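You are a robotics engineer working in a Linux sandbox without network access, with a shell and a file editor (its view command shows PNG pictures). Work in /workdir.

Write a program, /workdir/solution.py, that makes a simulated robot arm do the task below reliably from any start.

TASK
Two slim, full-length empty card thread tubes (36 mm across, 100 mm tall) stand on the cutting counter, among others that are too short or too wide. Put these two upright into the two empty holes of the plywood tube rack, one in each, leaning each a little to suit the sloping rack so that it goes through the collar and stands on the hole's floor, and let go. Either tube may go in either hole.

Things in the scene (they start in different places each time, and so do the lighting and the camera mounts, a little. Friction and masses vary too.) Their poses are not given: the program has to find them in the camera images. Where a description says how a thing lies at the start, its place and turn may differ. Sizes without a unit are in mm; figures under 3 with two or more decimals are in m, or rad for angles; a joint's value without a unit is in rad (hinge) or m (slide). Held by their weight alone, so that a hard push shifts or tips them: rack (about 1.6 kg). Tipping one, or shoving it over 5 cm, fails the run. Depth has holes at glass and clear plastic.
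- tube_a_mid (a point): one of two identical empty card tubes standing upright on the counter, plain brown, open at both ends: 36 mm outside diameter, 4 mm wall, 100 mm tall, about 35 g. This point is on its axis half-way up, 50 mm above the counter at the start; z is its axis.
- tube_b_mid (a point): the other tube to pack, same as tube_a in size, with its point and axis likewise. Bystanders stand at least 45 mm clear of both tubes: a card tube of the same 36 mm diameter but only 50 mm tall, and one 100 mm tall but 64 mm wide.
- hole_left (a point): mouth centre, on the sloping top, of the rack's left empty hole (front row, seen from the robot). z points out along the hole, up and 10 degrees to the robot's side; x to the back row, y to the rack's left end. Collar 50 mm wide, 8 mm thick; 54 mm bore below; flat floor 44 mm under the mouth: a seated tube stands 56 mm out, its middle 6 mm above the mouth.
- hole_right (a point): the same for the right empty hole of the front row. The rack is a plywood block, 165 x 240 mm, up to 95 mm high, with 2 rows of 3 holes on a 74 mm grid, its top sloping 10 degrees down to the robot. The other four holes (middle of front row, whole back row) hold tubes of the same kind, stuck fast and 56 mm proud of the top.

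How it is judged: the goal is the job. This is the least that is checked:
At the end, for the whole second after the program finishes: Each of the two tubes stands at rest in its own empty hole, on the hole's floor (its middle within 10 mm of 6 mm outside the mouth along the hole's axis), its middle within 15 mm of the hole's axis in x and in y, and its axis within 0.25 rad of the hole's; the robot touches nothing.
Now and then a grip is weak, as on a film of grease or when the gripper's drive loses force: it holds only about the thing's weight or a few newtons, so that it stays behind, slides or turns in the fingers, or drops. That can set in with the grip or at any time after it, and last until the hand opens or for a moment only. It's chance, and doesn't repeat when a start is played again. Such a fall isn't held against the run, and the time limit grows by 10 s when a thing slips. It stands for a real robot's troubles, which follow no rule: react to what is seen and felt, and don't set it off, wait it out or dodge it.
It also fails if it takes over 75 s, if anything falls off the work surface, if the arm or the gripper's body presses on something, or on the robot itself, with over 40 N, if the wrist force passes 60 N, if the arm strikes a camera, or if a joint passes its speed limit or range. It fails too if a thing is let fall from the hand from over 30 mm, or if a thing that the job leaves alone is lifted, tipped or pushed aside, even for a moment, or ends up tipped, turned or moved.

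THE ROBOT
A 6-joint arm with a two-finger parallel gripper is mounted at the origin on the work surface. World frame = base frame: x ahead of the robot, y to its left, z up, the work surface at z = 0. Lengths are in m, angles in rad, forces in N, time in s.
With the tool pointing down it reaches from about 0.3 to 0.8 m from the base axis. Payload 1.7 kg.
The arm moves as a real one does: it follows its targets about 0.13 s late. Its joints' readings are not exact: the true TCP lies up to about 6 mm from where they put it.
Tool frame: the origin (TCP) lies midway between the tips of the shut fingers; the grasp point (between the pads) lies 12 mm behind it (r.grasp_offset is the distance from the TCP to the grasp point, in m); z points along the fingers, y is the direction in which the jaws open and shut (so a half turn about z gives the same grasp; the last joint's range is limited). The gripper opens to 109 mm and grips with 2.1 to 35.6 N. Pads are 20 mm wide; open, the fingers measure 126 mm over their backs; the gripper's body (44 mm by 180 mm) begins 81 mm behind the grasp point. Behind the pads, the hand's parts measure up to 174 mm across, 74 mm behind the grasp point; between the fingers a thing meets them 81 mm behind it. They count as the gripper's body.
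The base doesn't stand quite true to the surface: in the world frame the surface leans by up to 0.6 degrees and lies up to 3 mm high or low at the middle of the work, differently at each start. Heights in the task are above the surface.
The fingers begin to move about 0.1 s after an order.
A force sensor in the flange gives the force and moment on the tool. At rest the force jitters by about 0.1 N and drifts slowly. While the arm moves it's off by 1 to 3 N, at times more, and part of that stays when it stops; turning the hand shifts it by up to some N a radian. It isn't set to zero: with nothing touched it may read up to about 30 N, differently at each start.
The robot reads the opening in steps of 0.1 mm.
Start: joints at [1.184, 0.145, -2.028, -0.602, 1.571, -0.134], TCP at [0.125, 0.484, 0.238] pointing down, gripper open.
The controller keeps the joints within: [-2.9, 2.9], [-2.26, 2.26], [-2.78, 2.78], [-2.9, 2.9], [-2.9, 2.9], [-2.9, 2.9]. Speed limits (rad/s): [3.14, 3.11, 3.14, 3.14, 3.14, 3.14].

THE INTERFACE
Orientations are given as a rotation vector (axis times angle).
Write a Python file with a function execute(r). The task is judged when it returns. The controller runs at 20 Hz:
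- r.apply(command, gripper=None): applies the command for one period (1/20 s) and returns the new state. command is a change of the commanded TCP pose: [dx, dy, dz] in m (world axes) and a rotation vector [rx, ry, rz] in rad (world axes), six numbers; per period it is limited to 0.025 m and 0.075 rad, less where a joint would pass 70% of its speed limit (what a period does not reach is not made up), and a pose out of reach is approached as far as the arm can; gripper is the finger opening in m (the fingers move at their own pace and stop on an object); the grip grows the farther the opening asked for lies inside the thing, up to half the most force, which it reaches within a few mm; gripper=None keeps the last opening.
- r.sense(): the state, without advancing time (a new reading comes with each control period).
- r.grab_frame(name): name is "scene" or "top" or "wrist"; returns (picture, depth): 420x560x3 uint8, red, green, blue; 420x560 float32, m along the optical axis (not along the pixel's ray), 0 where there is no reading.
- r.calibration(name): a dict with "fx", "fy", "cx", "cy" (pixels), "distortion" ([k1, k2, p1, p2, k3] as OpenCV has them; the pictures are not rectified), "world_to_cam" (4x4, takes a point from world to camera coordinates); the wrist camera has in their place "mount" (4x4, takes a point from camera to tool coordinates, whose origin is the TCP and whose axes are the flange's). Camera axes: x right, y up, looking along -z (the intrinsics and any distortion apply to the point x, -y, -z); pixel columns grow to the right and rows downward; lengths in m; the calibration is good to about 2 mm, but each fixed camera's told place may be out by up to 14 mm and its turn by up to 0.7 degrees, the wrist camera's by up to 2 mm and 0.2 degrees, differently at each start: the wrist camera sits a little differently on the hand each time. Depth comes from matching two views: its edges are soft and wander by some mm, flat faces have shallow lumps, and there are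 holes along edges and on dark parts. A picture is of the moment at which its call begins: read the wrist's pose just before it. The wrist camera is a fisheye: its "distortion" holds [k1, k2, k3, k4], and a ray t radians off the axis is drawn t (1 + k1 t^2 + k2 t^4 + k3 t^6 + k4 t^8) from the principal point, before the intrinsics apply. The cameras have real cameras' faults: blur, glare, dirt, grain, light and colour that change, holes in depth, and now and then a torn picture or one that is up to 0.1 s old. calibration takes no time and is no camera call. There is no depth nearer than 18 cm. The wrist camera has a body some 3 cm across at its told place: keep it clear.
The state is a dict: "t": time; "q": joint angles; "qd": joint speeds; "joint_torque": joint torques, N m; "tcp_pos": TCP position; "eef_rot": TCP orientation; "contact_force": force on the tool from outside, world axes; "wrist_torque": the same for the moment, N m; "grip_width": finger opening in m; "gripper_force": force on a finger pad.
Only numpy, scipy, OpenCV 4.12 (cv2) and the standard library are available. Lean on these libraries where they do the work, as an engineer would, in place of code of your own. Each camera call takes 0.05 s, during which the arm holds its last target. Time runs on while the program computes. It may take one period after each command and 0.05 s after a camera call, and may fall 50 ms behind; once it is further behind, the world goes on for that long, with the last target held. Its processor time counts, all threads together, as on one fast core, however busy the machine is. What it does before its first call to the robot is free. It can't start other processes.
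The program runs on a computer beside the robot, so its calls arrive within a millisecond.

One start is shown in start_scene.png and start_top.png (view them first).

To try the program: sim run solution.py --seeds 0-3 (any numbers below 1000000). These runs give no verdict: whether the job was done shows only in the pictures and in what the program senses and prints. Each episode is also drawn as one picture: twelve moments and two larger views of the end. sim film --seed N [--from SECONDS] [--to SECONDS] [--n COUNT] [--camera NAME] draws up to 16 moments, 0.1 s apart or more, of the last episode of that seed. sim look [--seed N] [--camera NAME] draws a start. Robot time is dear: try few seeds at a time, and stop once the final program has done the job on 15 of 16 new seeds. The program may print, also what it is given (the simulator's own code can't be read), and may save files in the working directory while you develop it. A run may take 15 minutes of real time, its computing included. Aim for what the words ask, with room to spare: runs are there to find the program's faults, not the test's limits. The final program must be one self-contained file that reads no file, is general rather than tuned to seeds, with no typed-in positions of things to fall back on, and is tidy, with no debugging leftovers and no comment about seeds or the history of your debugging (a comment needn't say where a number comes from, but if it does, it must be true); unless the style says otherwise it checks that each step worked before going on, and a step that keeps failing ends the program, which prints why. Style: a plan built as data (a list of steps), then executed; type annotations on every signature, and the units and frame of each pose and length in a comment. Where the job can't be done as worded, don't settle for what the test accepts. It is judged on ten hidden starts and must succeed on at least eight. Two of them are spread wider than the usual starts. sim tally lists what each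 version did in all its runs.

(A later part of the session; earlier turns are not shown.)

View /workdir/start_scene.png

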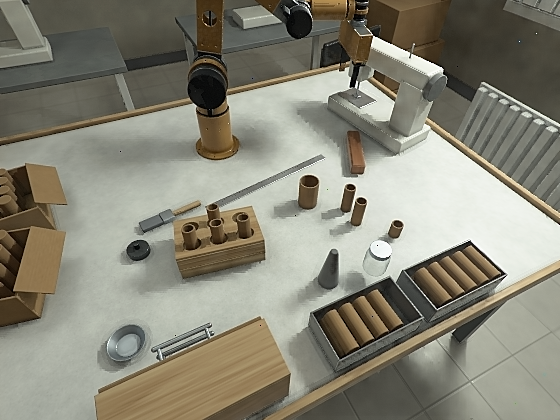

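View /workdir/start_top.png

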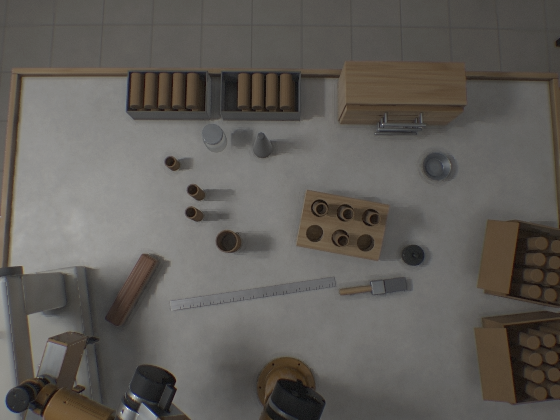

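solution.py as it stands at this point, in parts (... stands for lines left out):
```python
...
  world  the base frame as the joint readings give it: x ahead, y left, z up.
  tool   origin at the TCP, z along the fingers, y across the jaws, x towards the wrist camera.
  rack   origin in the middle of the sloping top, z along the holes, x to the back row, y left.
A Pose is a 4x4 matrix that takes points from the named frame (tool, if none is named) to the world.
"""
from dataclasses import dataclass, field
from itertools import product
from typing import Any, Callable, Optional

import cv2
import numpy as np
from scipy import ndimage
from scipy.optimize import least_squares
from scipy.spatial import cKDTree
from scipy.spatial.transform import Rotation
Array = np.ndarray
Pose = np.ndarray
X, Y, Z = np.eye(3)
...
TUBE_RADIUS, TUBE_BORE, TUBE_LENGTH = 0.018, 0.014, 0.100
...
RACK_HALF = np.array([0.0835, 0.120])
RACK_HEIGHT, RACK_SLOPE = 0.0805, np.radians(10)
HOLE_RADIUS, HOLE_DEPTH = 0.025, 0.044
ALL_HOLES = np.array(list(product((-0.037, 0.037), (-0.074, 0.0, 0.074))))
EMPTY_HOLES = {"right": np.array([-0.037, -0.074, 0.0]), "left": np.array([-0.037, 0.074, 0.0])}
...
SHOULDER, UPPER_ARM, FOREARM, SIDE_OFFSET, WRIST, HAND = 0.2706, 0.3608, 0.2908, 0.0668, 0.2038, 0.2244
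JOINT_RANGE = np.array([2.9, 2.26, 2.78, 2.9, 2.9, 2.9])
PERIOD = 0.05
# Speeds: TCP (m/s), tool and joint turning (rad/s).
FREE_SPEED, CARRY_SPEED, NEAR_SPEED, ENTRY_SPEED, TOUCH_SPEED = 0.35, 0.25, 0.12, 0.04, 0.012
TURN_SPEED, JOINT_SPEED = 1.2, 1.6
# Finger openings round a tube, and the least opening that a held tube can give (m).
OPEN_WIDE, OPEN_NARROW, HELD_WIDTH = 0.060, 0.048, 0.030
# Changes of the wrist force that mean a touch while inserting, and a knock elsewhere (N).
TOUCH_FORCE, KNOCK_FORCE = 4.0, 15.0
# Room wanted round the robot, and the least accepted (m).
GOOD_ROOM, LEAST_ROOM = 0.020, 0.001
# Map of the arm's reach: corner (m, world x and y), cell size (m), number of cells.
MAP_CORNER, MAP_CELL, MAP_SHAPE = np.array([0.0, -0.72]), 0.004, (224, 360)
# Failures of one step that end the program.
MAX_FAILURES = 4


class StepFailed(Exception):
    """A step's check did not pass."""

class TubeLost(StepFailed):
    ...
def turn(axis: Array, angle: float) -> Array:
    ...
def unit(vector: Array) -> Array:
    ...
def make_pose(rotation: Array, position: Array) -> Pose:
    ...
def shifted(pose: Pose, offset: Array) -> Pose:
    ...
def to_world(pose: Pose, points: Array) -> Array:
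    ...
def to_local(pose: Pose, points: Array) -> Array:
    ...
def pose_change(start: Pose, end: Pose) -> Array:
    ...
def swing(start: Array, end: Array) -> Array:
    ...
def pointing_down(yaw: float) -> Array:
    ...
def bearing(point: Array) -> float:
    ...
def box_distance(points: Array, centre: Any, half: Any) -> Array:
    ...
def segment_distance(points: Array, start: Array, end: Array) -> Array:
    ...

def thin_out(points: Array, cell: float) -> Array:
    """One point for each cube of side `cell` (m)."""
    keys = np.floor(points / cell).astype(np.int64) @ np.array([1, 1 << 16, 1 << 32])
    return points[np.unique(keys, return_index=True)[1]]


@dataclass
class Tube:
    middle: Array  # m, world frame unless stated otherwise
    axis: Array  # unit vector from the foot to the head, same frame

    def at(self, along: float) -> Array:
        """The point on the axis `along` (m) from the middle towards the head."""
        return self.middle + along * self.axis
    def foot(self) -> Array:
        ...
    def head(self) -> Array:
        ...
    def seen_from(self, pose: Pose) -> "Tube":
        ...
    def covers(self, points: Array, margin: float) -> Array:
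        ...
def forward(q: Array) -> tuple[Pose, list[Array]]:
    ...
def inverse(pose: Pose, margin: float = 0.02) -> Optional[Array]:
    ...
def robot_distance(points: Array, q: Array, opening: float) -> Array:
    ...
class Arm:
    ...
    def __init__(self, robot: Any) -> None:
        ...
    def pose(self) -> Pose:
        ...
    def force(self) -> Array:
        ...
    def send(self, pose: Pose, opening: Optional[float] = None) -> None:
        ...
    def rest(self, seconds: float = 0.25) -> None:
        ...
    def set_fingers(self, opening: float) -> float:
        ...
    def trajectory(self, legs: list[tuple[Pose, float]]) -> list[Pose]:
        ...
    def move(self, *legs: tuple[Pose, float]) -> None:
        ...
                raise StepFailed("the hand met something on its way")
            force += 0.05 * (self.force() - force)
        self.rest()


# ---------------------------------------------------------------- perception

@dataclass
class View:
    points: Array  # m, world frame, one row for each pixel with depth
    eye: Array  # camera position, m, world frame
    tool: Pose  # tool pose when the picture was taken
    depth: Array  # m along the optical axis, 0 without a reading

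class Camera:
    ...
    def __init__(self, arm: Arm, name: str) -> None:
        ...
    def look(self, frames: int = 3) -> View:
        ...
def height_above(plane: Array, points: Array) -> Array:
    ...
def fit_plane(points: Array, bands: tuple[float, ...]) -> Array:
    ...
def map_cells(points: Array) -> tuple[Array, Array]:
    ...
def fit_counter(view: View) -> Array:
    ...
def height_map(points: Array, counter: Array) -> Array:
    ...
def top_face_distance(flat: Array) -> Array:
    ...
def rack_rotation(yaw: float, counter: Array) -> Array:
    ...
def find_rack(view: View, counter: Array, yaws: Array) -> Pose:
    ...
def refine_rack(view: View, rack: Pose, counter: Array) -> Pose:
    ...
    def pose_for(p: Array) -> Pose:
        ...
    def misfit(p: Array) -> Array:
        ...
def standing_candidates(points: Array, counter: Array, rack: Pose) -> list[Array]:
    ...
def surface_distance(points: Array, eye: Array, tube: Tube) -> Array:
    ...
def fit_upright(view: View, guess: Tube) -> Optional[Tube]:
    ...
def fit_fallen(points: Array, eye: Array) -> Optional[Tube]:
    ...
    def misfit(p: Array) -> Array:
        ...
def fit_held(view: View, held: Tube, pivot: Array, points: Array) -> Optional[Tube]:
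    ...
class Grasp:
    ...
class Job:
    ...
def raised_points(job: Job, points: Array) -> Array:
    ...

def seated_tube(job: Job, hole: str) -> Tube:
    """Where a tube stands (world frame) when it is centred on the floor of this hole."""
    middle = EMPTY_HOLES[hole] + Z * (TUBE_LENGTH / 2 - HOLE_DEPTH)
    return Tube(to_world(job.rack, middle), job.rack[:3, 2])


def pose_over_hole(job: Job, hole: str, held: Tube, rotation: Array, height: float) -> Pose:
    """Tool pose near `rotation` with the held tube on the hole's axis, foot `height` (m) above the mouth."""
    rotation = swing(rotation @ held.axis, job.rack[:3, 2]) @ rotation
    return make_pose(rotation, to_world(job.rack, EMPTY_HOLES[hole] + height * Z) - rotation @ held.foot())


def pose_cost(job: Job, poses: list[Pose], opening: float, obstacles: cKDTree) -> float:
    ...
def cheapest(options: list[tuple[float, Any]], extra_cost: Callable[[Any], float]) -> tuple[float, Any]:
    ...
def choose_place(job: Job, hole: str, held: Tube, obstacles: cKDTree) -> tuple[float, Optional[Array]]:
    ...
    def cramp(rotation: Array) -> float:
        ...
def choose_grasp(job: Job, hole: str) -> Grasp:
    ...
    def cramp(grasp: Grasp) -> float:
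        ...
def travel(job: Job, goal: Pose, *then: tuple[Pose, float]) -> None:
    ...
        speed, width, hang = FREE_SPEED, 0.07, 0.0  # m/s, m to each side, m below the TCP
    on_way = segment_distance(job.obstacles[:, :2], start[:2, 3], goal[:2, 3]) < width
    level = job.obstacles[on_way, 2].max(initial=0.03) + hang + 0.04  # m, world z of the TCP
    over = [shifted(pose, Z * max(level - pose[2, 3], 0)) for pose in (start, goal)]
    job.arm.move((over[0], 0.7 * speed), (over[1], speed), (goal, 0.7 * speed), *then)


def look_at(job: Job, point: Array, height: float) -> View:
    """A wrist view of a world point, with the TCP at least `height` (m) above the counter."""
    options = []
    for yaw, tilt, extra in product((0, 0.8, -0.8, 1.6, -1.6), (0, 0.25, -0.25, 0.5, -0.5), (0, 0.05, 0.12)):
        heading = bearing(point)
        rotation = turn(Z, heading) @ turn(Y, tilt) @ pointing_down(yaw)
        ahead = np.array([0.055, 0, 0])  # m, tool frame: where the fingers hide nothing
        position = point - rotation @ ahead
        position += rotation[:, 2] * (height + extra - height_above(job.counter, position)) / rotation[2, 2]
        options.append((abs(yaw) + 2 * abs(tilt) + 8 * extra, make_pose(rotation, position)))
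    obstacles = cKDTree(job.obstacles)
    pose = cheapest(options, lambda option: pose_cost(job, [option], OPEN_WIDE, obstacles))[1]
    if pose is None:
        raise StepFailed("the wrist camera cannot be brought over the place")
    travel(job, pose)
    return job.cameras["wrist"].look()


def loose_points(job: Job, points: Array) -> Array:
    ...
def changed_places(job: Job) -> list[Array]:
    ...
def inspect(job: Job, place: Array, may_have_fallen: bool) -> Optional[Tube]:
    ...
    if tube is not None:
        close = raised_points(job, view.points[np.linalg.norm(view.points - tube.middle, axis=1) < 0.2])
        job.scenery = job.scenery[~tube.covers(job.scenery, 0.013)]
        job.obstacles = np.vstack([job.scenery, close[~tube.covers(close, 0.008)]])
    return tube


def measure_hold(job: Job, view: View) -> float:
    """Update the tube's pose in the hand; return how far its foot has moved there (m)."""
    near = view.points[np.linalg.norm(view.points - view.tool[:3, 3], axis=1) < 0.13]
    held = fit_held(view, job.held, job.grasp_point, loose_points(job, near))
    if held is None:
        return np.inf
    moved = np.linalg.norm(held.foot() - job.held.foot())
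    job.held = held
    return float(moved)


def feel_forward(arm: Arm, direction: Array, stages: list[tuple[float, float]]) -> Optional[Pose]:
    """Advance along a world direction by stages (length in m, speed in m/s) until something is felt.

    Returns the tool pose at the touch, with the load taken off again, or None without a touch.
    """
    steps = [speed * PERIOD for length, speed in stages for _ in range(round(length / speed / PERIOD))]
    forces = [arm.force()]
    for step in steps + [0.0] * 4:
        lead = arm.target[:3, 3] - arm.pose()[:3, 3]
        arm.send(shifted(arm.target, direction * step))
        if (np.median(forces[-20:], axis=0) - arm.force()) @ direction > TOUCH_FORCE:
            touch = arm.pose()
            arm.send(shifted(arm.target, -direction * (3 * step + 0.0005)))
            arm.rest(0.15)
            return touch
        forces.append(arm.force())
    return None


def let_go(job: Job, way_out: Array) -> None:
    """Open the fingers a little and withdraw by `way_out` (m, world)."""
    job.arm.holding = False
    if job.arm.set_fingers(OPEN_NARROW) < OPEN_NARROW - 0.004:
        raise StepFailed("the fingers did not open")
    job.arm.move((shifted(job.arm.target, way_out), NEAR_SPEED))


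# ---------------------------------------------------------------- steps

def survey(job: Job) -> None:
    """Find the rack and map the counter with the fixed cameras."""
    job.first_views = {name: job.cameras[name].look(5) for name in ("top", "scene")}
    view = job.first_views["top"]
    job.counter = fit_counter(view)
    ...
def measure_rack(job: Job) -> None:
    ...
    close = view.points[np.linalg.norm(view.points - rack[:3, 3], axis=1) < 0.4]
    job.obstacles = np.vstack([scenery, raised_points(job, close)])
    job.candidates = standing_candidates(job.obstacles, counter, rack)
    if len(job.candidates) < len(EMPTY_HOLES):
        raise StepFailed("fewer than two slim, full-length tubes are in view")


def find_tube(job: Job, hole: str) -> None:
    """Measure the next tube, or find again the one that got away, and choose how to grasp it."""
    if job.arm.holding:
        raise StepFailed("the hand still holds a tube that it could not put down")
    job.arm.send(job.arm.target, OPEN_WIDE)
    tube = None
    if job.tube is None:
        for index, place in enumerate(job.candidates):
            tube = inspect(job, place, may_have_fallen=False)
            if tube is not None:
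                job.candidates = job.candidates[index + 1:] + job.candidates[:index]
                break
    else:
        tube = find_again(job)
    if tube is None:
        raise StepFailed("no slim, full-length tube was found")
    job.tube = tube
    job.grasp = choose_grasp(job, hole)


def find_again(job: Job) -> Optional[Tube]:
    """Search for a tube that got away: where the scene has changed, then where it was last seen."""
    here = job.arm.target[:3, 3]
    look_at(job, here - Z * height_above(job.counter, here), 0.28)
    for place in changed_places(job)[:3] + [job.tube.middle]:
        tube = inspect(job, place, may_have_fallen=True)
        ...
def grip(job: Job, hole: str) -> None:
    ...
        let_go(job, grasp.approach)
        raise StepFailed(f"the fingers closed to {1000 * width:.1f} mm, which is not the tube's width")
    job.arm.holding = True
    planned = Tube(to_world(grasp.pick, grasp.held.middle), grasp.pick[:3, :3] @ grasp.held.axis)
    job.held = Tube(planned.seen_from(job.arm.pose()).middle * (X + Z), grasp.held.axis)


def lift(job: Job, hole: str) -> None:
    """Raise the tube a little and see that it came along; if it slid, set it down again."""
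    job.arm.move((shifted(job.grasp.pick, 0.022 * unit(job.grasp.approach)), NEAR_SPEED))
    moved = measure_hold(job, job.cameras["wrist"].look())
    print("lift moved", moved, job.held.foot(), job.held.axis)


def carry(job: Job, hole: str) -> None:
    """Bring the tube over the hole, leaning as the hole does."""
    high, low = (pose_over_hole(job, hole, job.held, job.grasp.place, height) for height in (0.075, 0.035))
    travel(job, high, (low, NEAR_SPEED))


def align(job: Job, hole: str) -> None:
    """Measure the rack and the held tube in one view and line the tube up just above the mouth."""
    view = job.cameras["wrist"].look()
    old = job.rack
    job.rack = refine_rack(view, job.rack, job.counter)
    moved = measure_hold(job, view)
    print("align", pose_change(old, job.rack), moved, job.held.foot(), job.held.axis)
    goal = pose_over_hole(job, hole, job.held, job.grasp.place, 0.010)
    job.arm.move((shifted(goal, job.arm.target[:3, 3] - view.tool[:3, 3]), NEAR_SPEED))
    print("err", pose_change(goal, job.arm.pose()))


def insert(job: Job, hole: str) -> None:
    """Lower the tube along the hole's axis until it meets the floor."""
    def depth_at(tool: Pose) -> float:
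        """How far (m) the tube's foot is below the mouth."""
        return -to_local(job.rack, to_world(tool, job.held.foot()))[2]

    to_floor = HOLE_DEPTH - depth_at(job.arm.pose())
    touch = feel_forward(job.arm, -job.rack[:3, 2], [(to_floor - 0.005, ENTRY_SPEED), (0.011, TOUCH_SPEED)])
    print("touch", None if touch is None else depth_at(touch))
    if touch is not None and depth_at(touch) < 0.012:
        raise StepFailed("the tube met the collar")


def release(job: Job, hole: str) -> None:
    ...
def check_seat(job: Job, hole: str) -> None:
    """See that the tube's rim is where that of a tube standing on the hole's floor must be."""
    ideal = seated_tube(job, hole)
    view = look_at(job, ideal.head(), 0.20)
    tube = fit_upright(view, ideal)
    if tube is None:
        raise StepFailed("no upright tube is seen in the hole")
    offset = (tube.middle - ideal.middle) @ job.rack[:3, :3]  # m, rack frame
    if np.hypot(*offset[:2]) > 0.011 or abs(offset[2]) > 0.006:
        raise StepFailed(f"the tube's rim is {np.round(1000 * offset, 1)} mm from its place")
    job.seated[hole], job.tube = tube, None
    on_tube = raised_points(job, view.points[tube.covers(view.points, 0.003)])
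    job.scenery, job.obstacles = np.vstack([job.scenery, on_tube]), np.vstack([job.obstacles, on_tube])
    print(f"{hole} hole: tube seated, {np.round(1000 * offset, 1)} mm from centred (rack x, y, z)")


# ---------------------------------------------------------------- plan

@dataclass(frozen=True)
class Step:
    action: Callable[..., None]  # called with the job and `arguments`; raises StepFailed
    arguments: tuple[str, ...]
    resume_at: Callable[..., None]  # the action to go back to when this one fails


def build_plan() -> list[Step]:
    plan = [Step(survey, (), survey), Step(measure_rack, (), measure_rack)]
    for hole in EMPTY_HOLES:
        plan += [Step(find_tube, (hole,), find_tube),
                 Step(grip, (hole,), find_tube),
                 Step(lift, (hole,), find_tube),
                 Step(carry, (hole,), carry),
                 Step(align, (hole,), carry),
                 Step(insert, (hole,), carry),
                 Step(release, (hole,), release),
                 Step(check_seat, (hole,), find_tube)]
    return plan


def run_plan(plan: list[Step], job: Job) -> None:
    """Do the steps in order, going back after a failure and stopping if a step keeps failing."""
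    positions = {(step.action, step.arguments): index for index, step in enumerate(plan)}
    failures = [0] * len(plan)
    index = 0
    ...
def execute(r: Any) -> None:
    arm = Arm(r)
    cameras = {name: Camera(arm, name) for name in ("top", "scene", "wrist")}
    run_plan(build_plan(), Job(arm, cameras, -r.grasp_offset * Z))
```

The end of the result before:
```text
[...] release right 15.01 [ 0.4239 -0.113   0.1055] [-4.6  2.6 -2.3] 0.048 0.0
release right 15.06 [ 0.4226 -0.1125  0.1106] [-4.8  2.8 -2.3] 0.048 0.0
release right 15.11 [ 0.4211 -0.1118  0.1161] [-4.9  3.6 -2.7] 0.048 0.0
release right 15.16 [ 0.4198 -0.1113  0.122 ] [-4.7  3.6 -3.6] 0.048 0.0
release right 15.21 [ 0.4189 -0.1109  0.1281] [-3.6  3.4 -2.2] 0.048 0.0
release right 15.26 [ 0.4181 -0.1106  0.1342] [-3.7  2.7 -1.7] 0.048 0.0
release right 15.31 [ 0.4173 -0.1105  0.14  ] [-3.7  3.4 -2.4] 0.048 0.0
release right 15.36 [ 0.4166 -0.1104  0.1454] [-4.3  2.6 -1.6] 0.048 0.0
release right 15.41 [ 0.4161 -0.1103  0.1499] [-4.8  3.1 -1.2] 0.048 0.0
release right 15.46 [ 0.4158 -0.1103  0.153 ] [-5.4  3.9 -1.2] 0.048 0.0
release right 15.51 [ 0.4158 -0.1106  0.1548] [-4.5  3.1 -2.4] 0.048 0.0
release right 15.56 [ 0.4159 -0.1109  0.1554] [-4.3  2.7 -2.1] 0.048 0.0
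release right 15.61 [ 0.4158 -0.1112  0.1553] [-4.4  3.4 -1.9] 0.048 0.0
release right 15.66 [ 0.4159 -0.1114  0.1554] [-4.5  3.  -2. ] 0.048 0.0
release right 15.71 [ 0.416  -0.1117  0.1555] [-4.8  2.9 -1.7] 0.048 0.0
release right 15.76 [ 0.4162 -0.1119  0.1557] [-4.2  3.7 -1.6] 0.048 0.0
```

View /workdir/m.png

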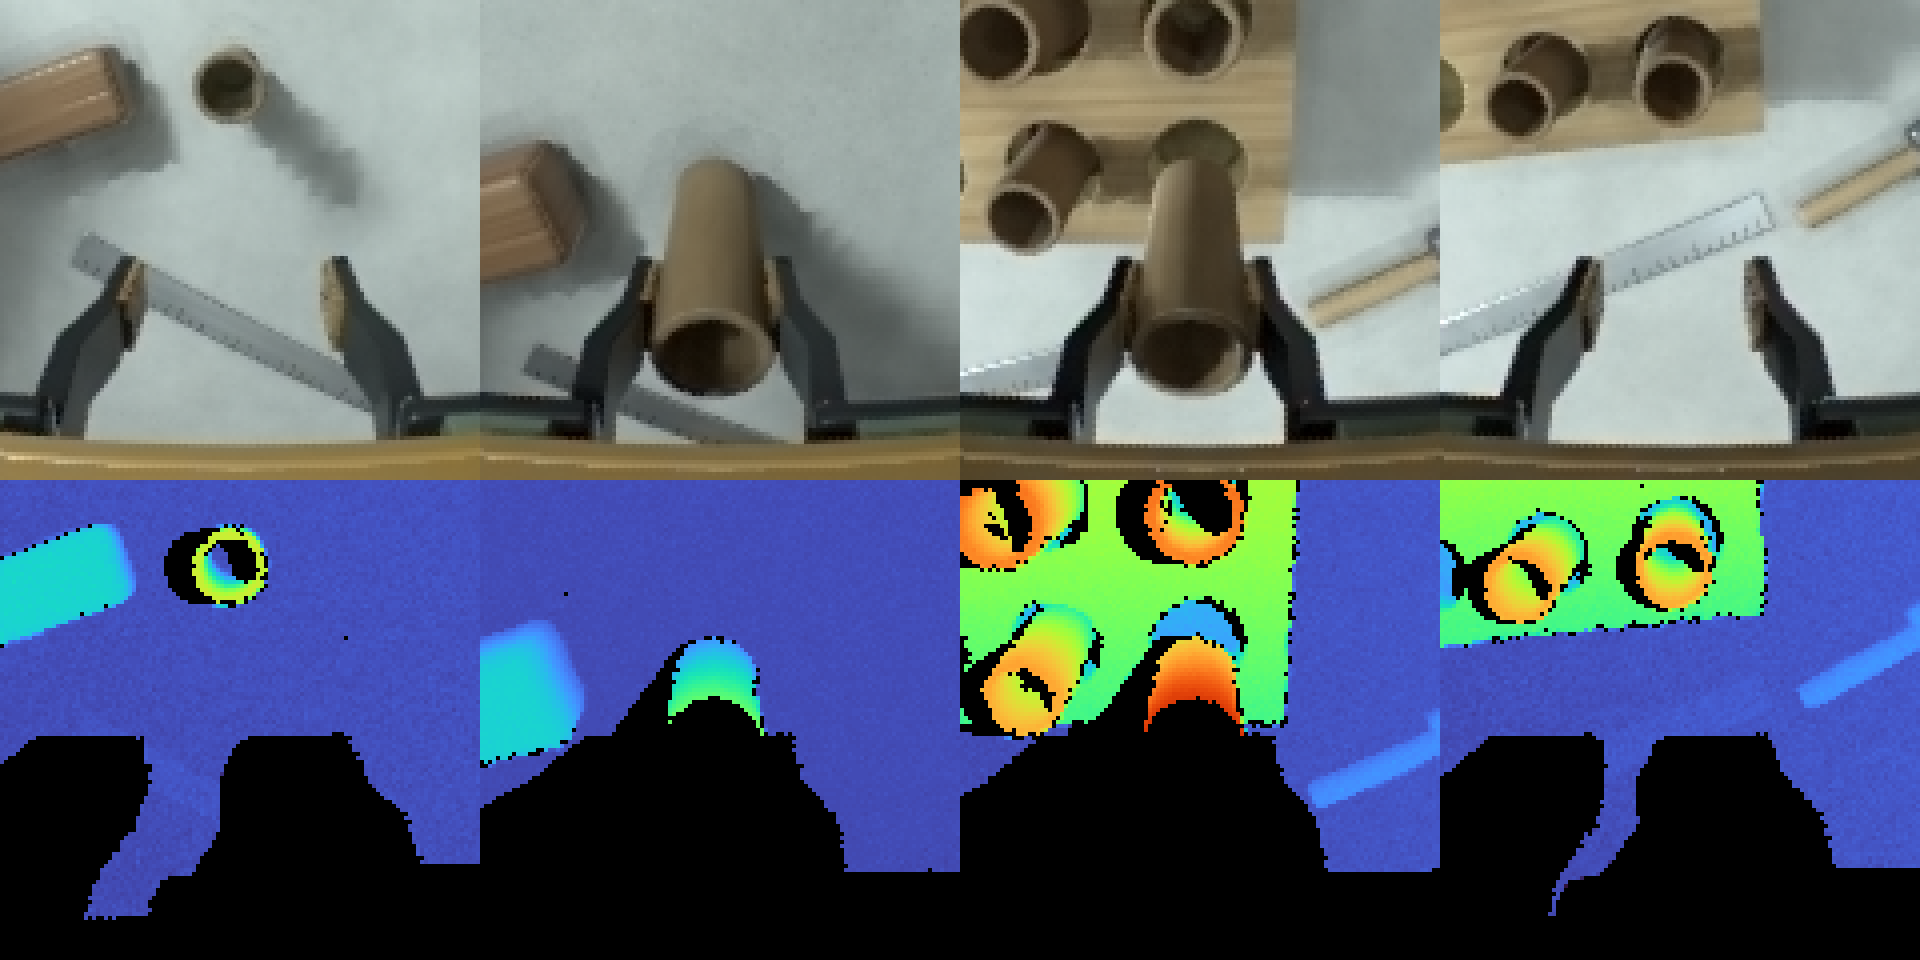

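```bash
cd /workdir; cat > ed.py <<'E'
import re
class Ed:
    def __init__(s): s.t=open('solution.py').read()
    def rep(s,a,b):
        assert s.t.count(a)==1,(s.t.count(a),a);s.t=s.t.replace(a,b)
    def fn(s,name,new):
        m=re.search(r'^def %s\(.*?(?=\n\n\n|\Z)'%name,s.t,re.S|re.M);s.t=s.t[:m.start()]+new.strip('\n')+s.t[m.end():]
    def save(s): open('solution.py','w').write(s.t)
E
python3 - <<'E'
from ed import Ed
e=Ed()
e.fn('measure_hold','''
def measure_hold(job: Job, view: View) -> Optional[Tube]:
    """The held tube (tool frame) as a wrist view shows it, or None if it cannot be made out."""
    near = view.points[np.linalg.norm(view.points - view.tool[:3, 3], axis=1) < 0.13]
    return fit_held(view, job.held, job.grasp_point, loose_points(job, near))
''')
e.fn('feel_forward','''
def feel_forward(arm: Arm, direction: Array, stages: list[tuple[float, float]]) -> Optional[Pose]:
    """Advance along a world direction by stages (length in m, speed in m/s) until something is felt.

    Returns the tool pose at the touch, with the load taken off again, or None without a touch.
    """
    steps = [speed * PERIOD for length, speed in stages for _ in range(round(length / speed / PERIOD))]
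    forces = [arm.force()]
    for step in steps + [0.0] * 4:
        arm.send(shifted(arm.target, direction * step))
        unloaded = np.median(forces[-20:], axis=0)
        if (unloaded - arm.force()) @ direction > TOUCH_FORCE:
            touch = arm.pose()
            arm.send(shifted(arm.target, -direction * 3 * step))
            for _ in range(10):
                arm.send(shifted(arm.target, -direction * 0.0004))
                if (unloaded - arm.force()) @ direction < TOUCH_FORCE:
                    break
            return touch
        forces.append(arm.force())
    return None
''')
e.fn('inspect','''
def watch_fallen(job: Job, view: View, place: Array) -> tuple[Optional[Tube], View]:
    """Follow a fallen tube near a world point until it is at rest; also returns the last view."""
    previous = None
    for _ in range(10):
        near = view.points[np.linalg.norm(view.points[:, :2] - place[:2], axis=1) < 0.11]
        tube = fit_fallen(largest_cluster(loose_points(job, near)), view.eye)
        if tube is None or height_above(job.counter, tube.foot()) < -0.008:
            break
        if previous is not None and np.linalg.norm(tube.middle - previous.middle) < 0.002:
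            return tube, view
        if np.linalg.norm(to_local(view.tool, tube.middle)[:2] - LOOK_AHEAD[:2]) > 0.05:
            view = look_at(job, tube.middle)
        else:
            job.arm.rest(0.3)
            view = job.cameras["wrist"].look()
        previous, place = tube, tube.middle
    return None, view


def inspect(job: Job, place: Array, may_have_fallen: bool) -> Optional[Tube]:
    """Look closely at a world point; if a slim, full-length tube is there, map what surrounds it."""
    view = look_at(job, place)
    standing = place + Z * (TUBE_LENGTH / 2 - height_above(job.counter, place))
    tube = fit_upright(view, Tube(standing, unit(np.r_[-job.counter[:2], 1])))
    if tube is None and may_have_fallen:
        tube, view = watch_fallen(job, view, place)
    if tube is not None:
        close = raised_points(job, view.points[np.linalg.norm(view.points - tube.middle, axis=1) < 0.2])
        job.scenery = job.scenery[~tube.covers(job.scenery, 0.013)]
        job.obstacles = np.vstack([job.scenery, close[~tube.covers(close, 0.008)]])
        job.candidates = [other for other in job.candidates if not tube.covers(other[None], 0.013)[0]]
    return tube


def places_to_search(job: Job) -> Iterator[tuple[Array, bool]]:
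    """World points (m) where the next tube may be, each with whether it may have fallen there."""
    if job.tube is None:
        yield from ((place, False) for place in job.candidates[:3])
    elif np.linalg.norm(job.arm.target[:2, 3] - job.tube.middle[:2]) < 0.08:
        yield job.tube.middle, True
    # The arm hides part of the counter from the fixed cameras, so they look with it at two places.
    over_rack = job.rack[:3, 3]
    for place in (over_rack, turn(Z, -0.6) @ over_rack):
        look_at(job, place, 0.30)
        yield from ((change, True) for change in changed_places(job)[:2])
''')
e.rep("import Any, Callable, Optional","import Any, Callable, Iterator, Optional")
e.rep('''def look_at(job: Job, point: Array, height: float) -> View:
    """A wrist view of a world point, with the TCP at least `height` (m) above the counter."""
''','''def look_at(job: Job, point: Array, height: float = 0.19) -> View:
    """A wrist view of a world point (m), with the TCP at least `height` (m) above the counter."""
    height = max(height, height_above(job.counter, point) + 0.08)
''')
e.rep('''        heading = bearing(point)
        rotation = turn(Z, heading) @ turn(Y, tilt) @ pointing_down(yaw)
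        ahead = np.array([0.055, 0, 0])  # m, tool frame: where the fingers hide nothing
        position = point - rotation @ ahead
''','''        rotation = turn(Z, bearing(point)) @ turn(Y, tilt) @ pointing_down(yaw)
        position = point - rotation @ LOOK_AHEAD
''')
e.rep("# Failures of one","# A thing is looked at from this far behind it, so that the fingers do not hide it (m, tool frame).\nLOOK_AHEAD = np.array([0.055, 0.0, 0.0])\n# Failures of one")
e.rep('''@dataclass
class Tube:''','''def largest_cluster(points: Array, cell: float = 0.005) -> Array:
    """The largest group of points whose cubes of side `cell` (m) touch one another."""
    if len(points) == 0:
        return points
    cells = tuple(((points - points.min(axis=0)) / cell).astype(int).T)
    filled = np.zeros(np.max(cells, axis=1) + 1, bool)
    filled[cells] = True
    labels = ndimage.label(filled, np.ones((3, 3, 3)))[0][cells]
    return points[labels == np.bincount(labels).argmax()]


@dataclass
class Tube:''')
e.fn('find_tube','''
def find_tube(job: Job, hole: str) -> None:
    """Measure the next tube, or find again the one that got away, and choose how to grasp it."""
    if job.arm.holding:
        put_back(job)
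    job.arm.send(job.arm.target, OPEN_WIDE)
    for place, may_have_fallen in places_to_search(job):
        tube = inspect(job, place, may_have_fallen)
        if tube is not None:
            job.tube = tube
            job.grasp = choose_grasp(job, hole)
            return
    raise StepFailed("no slim, full-length tube was found")
''')
e.fn('find_again','@@');e.rep('@@\n\n\n','')
e.rep('''# ---------------------------------------------------------------- steps''','''def put_back(job: Job) -> None:
    """Set a tube that has only just been raised down where it was, and let go."""
    up = unit(job.grasp.approach)
    raised = (job.arm.target[:3, 3] - job.grasp.pick[:3, 3]) @ up
    feel_forward(job.arm, -up, [(raised, 2 * TOUCH_SPEED)])
    let_go(job, job.grasp.approach)


# ---------------------------------------------------------------- steps''')
e.fn('lift','''
def lift(job: Job, hole: str) -> None:
    """Raise the tube a little and check that it came along and is firmly held."""
    grasp = job.grasp
    job.arm.move((shifted(grasp.pick, 0.020 * unit(grasp.approach)), NEAR_SPEED))
    held = measure_hold(job, job.cameras["wrist"].look())
    if held is not None and np.linalg.norm(held.foot() - job.held.foot()) <= 0.009:
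        job.held = held
    elif not in_rack(job, job.tube):
        raise StepFailed("the tube slid or turned in the fingers")
    if job.arm.robot.sense()["gripper_force"] < FIRM_GRIP:
        raise StepFailed("the grip has lost its force")
    if in_rack(job, job.tube):
        job.arm.move((shifted(grasp.pick, grasp.approach), NEAR_SPEED))
''')
e.rep('''def pose_over_hole(''','''def in_rack(job: Job, tube: Tube) -> bool:
    """Whether the foot of a tube (world frame) is down a hole, where no camera can see it."""
    foot = to_local(job.rack, tube.foot())
    return bool(box_distance(foot[:2], 0, RACK_HALF) < 0 and foot[2] < 0)


def pose_over_hole(''')
e.rep("# Room wanted","# The least pad force of a sound grip (N).\nFIRM_GRIP = 8.0\n# Room wanted")
e.rep("(0.075, 0.035))","(0.075, 0.045))")
e.fn('align','''
def align(job: Job, hole: str) -> None:
    """Measure the rack and the held tube in one view, until the tube is in line just above the mouth."""
    for _ in range(4):
        view = job.cameras["wrist"].look()
        held = measure_hold(job, view)
        if held is None:
            raise StepFailed("the tube cannot be made out in the fingers")
        job.held = held
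        if to_local(job.rack, to_world(view.tool, held.foot()))[2] > 0.03:
            job.rack = refine_rack(view, job.rack, job.counter)
        goal = pose_over_hole(job, hole, held, job.grasp.place, 0.015)
        off_axis = (to_local(job.rack, to_world(view.tool, held.foot())) - EMPTY_HOLES[hole])[:2]
        error = pose_change(view.tool, goal)
        print("align", off_axis, error, held.foot(), held.axis)
        if np.linalg.norm(off_axis) < 0.0025 and np.linalg.norm(error[3:]) < 0.05 and abs(error[2]) < 0.008:
            return
        job.arm.move((goal, NEAR_SPEED))
    raise StepFailed("the tube does not stay in line with the hole")
''')
e.rep("view = look_at(job, ideal.head(), 0.20)","view = look_at(job, ideal.head())")
e.rep('''# ---------------------------------------------------------------- plan''','''def recheck_seat(job: Job, hole: str) -> None:
    """See that later work has not disturbed a tube that was seated."""
    job.tube = job.seated.pop(hole)
    job.scenery = job.scenery[~job.tube.covers(job.scenery, 0.004)]
    check_seat(job, hole)


# ---------------------------------------------------------------- plan''')
e.rep('''when this one fails
''','''when this one fails
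    fills: Optional[str] = None  # the step is skipped while this hole has its tube
''')
e.fn('build_plan','''
def build_plan() -> list[Step]:
    plan = [Step(survey, (), resume_at=survey), Step(measure_rack, (), resume_at=measure_rack)]
    for hole in EMPTY_HOLES:
        plan += [Step(find_tube, (hole,), resume_at=find_tube, fills=hole),
                 Step(grip, (hole,), resume_at=find_tube, fills=hole),
                 Step(lift, (hole,), resume_at=find_tube, fills=hole),
                 Step(carry, (hole,), resume_at=carry, fills=hole),
                 Step(align, (hole,), resume_at=carry, fills=hole),
                 Step(insert, (hole,), resume_at=carry, fills=hole),
                 Step(release, (hole,), resume_at=release, fills=hole),
                 Step(check_seat, (hole,), resume_at=find_tube, fills=hole)]
    return plan + [Step(recheck_seat, (hole,), resume_at=find_tube) for hole in list(EMPTY_HOLES)[:-1]]
''')
e.save()
E
cat solution.py tail.py > dev.py; sim run dev.py --seeds 5-10
```

```text
seed 5: ran (31.52 s, 0.72 s of it while the program computed)
  peaks (forces smoothed over 0.04 s; joint_speed as a share of its limit): {'wrist_N': 9.17, 'joint_speed': 0.49}
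  printed:
    align [0.0039 0.0002] [ 0.0028  0.0001 -0.0349  0.0005  0.0041  0.0003] [-0.0018  0.      0.0544] [ 0.02    0.     -0.9998]
    align [-0.0003  0.0006] [-0.0001 -0.0006 -0.0002  0.0003 -0.0086 -0.    ] [-0.0024  0.      0.0545] [ 0.03    0.     -0.9996]
    touch 0.03874263304758468
    right hole: tube seated, [ 3.7 -0.5  0.6] mm from centred (rack x, y, z)
    align [ 0.0014 -0.0002] [ 0.0045  0.0006 -0.031   0.0026  0.0036 -0.0005] [-0.0022  0.      0.054 ] [ 0.03    0.     -0.9996]
    align [ 0.     -0.0002] [-0.0002  0.0002  0.0009 -0.0001  0.0006  0.0006] [-0.0023  0.      0.0551] [ 0.03    0.     -0.9996]
    touch 0.0386113356994845
    left hole: tube seated, [ 4.9 -0.3  0.6] mm from centred (rack x, y, z)
    right hole: tube seated, [ 2.5 -1.3 -0.2] mm from centred (rack x, y, z)
    Both tubes stand in the rack.
    tag 52243 end 30.2 surve@0.1 measu@0.9 find_@3.5 grip@5.1 lift@7.0 carry@7.9 align@11.3 inser@12.4 relea@14.2 check@15.7 find_@16.9 grip@18.8 lift@20.6 carry@21.5 align@23.7 inser@24.8 relea@26.5 check@28.0 reche@29.1 check@29.1
seed 6: ran (32.86 s, 0.76 s of it while the program computed)
  peaks (forces smoothed over 0.04 s; joint_speed as a share of its limit): {'wrist_N': 14.14, 'joint_speed': 0.41}
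  printed:
    align [0.002  0.0012] [ 0.0042 -0.0008 -0.0333  0.0036  0.0035  0.0008] [0.0119 0.     0.0545] [-0.1835  0.     -0.983 ]
    align [0.0003 0.0004] [-0.0003 -0.0005  0.0009  0.0003  0.001   0.0001] [0.0121 0.     0.0557] [-0.1835  0.     -0.983 ]
    touch 0.041257983922840476
    right hole: tube seated, [2.6 0.7 1. ] mm from centred (rack x, y, z)
    align [-0.0003 -0.0011] [ 0.0053  0.0018 -0.0288  0.0015  0.0036 -0.0024] [0.0115 0.     0.0563] [-0.1736  0.     -0.9848]
    align [ 0.0002 -0.0001] [ 0.      0.0001 -0.0008  0.0003  0.0011  0.0014] [0.0114 0.     0.056 ] [-0.1736  0.     -0.9848]
    touch 0.04137115462058174
    left hole: tube seated, [ 2.7 -0.4  1. ] mm from centred (rack x, y, z)
    right hole: tube seated, [ 1.  -0.3 -0.9] mm from centred (rack x, y, z)
    Both tubes stand in the rack.
    tag 54967 end 31.6 surve@0.1 measu@0.9 find_@3.6 grip@5.8 lift@7.6 carry@8.5 align@12.6 inser@13.8 relea@15.8 check@17.3 find_@18.3 grip@20.1 lift@21.9 carry@22.8 align@24.8 inser@25.9 relea@28.0 check@29.5 reche@30.5 check@30.5
seed 7: ran (34.59 s, 0.74 s of it while the program computed)
  peaks (forces smoothed over 0.04 s; joint_speed as a share of its limit): {'wrist_N': 6.88, 'joint_speed': 0.47}
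  printed:
    align [ 0.0033 -0.0002] [ 0.0027 -0.0001 -0.0312  0.0015  0.0029  0.0006] [-0.0017  0.      0.0564] [ 0.02    0.     -0.9998]
    align [-0.0002  0.0008] [ 0.0005 -0.0008 -0.0018 -0.0011  0.0004 -0.    ] [-0.0017  0.      0.0541] [ 0.02    0.     -0.9998]
    touch 0.03851787484367455
    right hole: tube seated, [4.9 0.8 0.6] mm from centred (rack x, y, z)
    align [ 0.001  -0.0003] [ 0.005  -0.0004 -0.0302  0.0027  0.0042 -0.0009] [-0.0025  0.      0.057 ] [ 0.03    0.     -0.9996]
    align [-0.0008 -0.    ] [ 0.0005  0.      0.0011 -0.0005 -0.0008  0.0011] [-0.0025  0.      0.0574] [ 0.03    0.     -0.9996]
    touch 0.041419249792503374
    left hole: tube seated, [5.1 0.2 0. ] mm from centred (rack x, y, z)
    right hole: tube seated, [ 3.1 -0.4 -0.5] mm from centred (rack x, y, z)
    Both tubes stand in the rack.
    tag 11245 end 33.3 surve@0.1 measu@0.9 find_@4.0 grip@6.1 lift@8.0 carry@8.9 align@12.6 inser@13.7 relea@15.5 check@17.0 find_@18.2 grip@20.5 lift@22.3 carry@23.2 align@26.3 inser@27.4 relea@29.6 check@31.1 reche@32.2 check@32.2
seed 8: ran (34.78 s, 0.73 s of it while the program computed)
  peaks (forces smoothed over 0.04 s; joint_speed as a share of its limit): {'wrist_N': 7.13, 'joint_speed': 0.44}
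  printed:
    align [ 0.0021 -0.0003] [ 0.0031 -0.0001 -0.0313 -0.0012 -0.0057  0.0005] [-0.0023  0.      0.0591] [ 0.03    0.     -0.9996]
    align [0.0008 0.0001] [-0.     -0.0004 -0.0016  0.0056  0.0095  0.001 ] [-0.0016  0.      0.0579] [ 0.02    0.     -0.9998]
    touch 0.04168288622555162
    right hole: tube seated, [ 4.7 -1.2  0.9] mm from centred (rack x, y, z)
    align [0.0021 0.0007] [ 0.0036 -0.0012 -0.0307  0.0022  0.0036 -0.0026] [-0.0018  0.      0.0568] [ 0.02    0.     -0.9998]
    align [0.0001 0.0001] [ 0.0004 -0.0001 -0.0024 -0.001   0.0016  0.0009] [-0.0018  0.      0.0547] [ 0.02    0.     -0.9998]
    touch 0.038862146820404474
    left hole: tube seated, [4.5 0.9 0.8] mm from centred (rack x, y, z)
    right hole: tube seated, [ 5.2 -1.2 -0.8] mm from centred (rack x, y, z)
    Both tubes stand in the rack.
    tag 71803 end 33.5 surve@0.1 measu@0.9 find_@4.0 grip@6.3 lift@8.1 carry@9.0 align@13.2 inser@14.3 relea@16.4 check@17.8 find_@18.9 grip@21.2 lift@23.0 carry@23.9 align@26.9 inser@28.0 relea@29.7 check@31.2 reche@32.4 check@32.4
seed 9: ran (36.35 s, 0.65 s of it while the program computed)
  peaks (forces smoothed over 0.04 s; joint_speed as a share of its limit): {'wrist_N': 10.51, 'joint_speed': 0.43}
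  printed:
    align [0.0032 0.0003] [ 0.0029 -0.0004 -0.033  -0.      0.0033  0.0002] [0.0096 0.     0.0553] [-0.144   0.     -0.9896]
    align [0.0001 0.0006] [-0.0001 -0.0005  0.0009 -0.0008  0.0007 -0.    ] [0.0097 0.     0.056 ] [-0.144   0.     -0.9896]
    touch 0.04078004798510637
    right hole: tube seated, [3.  1.7 0.8] mm from centred (rack x, y, z)
    align [ 0.0002 -0.0018] [ 0.005   0.0018 -0.0294  0.0013  0.0035  0.0021] [0.0108 0.     0.0566] [-0.1638  0.     -0.9865]
    align [-0.      0.0006] [ 0.0001 -0.0006  0.0001 -0.0007  0.0002 -0.0005] [0.0108 0.     0.0564] [-0.1638  0.     -0.9865]
    touch 0.04113021035018624
    left hole: tube seated, [2.3 0.5 0.9] mm from centred (rack x, y, z)
    right hole: tube seated, [ 1.5  0.7 -0.9] mm from centred (rack x, y, z)
    Both tubes stand in the rack.
    tag 38046 end 35.0 surve@0.1 measu@0.8 find_@3.9 grip@6.4 lift@8.2 carry@9.1 align@13.6 inser@14.8 relea@16.7 check@18.2 find_@19.4 grip@22.1 lift@23.9 carry@24.8 align@28.2 inser@29.4 relea@31.4 check@32.9 reche@34.0 check@34.0
seed 10: ran (33.97 s, 0.67 s of it while the program computed)
  peaks (forces smoothed over 0.04 s; joint_speed as a share of its limit): {'wrist_N': 12.67, 'joint_speed': 0.38}
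  printed:
    align [ 0.004  -0.0002] [ 0.0019 -0.0001 -0.0319 -0.0002  0.0034  0.0011] [0.0104 0.     0.0564] [-0.1539  0.     -0.9881]
    align [0.     0.0007] [ 0.     -0.0007 -0.0006 -0.0007  0.001  -0.0001] [0.0103 0.     0.0557] [-0.1539  0.     -0.9881]
    touch 0.040754262095617305
    right hole: tube seated, [3.1 2.  0.8] mm from centred (rack x, y, z)
    align [-0.0016 -0.0015] [ 0.007   0.0004 -0.0312 -0.0008 -0.0063  0.    ] [0.0099 0.     0.0544] [-0.1539  0.     -0.9881]
    align [0.0007 0.    ] [ 0.0001 -0.0002 -0.0011  0.0046  0.0098  0.001 ] [0.0104 0.     0.0535] [-0.1638  0.     -0.9865]
    touch 0.03887042202274267
    left hole: tube seated, [ 2.4 -0.2  0.7] mm from centred (rack x, y, z)
    right hole: tube seated, [-0.4  0.2 -0.4] mm from centred (rack x, y, z)
    Both tubes stand in the rack.
    tag 04256 end 32.7 surve@0.1 measu@0.9 find_@3.9 grip@5.7 lift@7.6 carry@8.5 align@11.8 inser@13.0 relea@15.1 check@16.7 find_@17.7 grip@20.2 lift@22.0 carry@22.9 align@26.2 inser@27.3 relea@29.2 check@30.6 reche@31.6 check@31.6
seed 5 drawn, picture: /workdir/pics/film_10_5.png
seed 6 drawn, picture: /workdir/pics/film_10_6.png
seed 7 drawn, picture: /workdir/pics/film_10_7.png
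seed 8 drawn, picture: /workdir/pics/film_10_8.png
seed 9 drawn, picture: /workdir/pics/film_10_9.png
seed 10 drawn, picture: /workdir/pics/film_10_10.png
6 run
```

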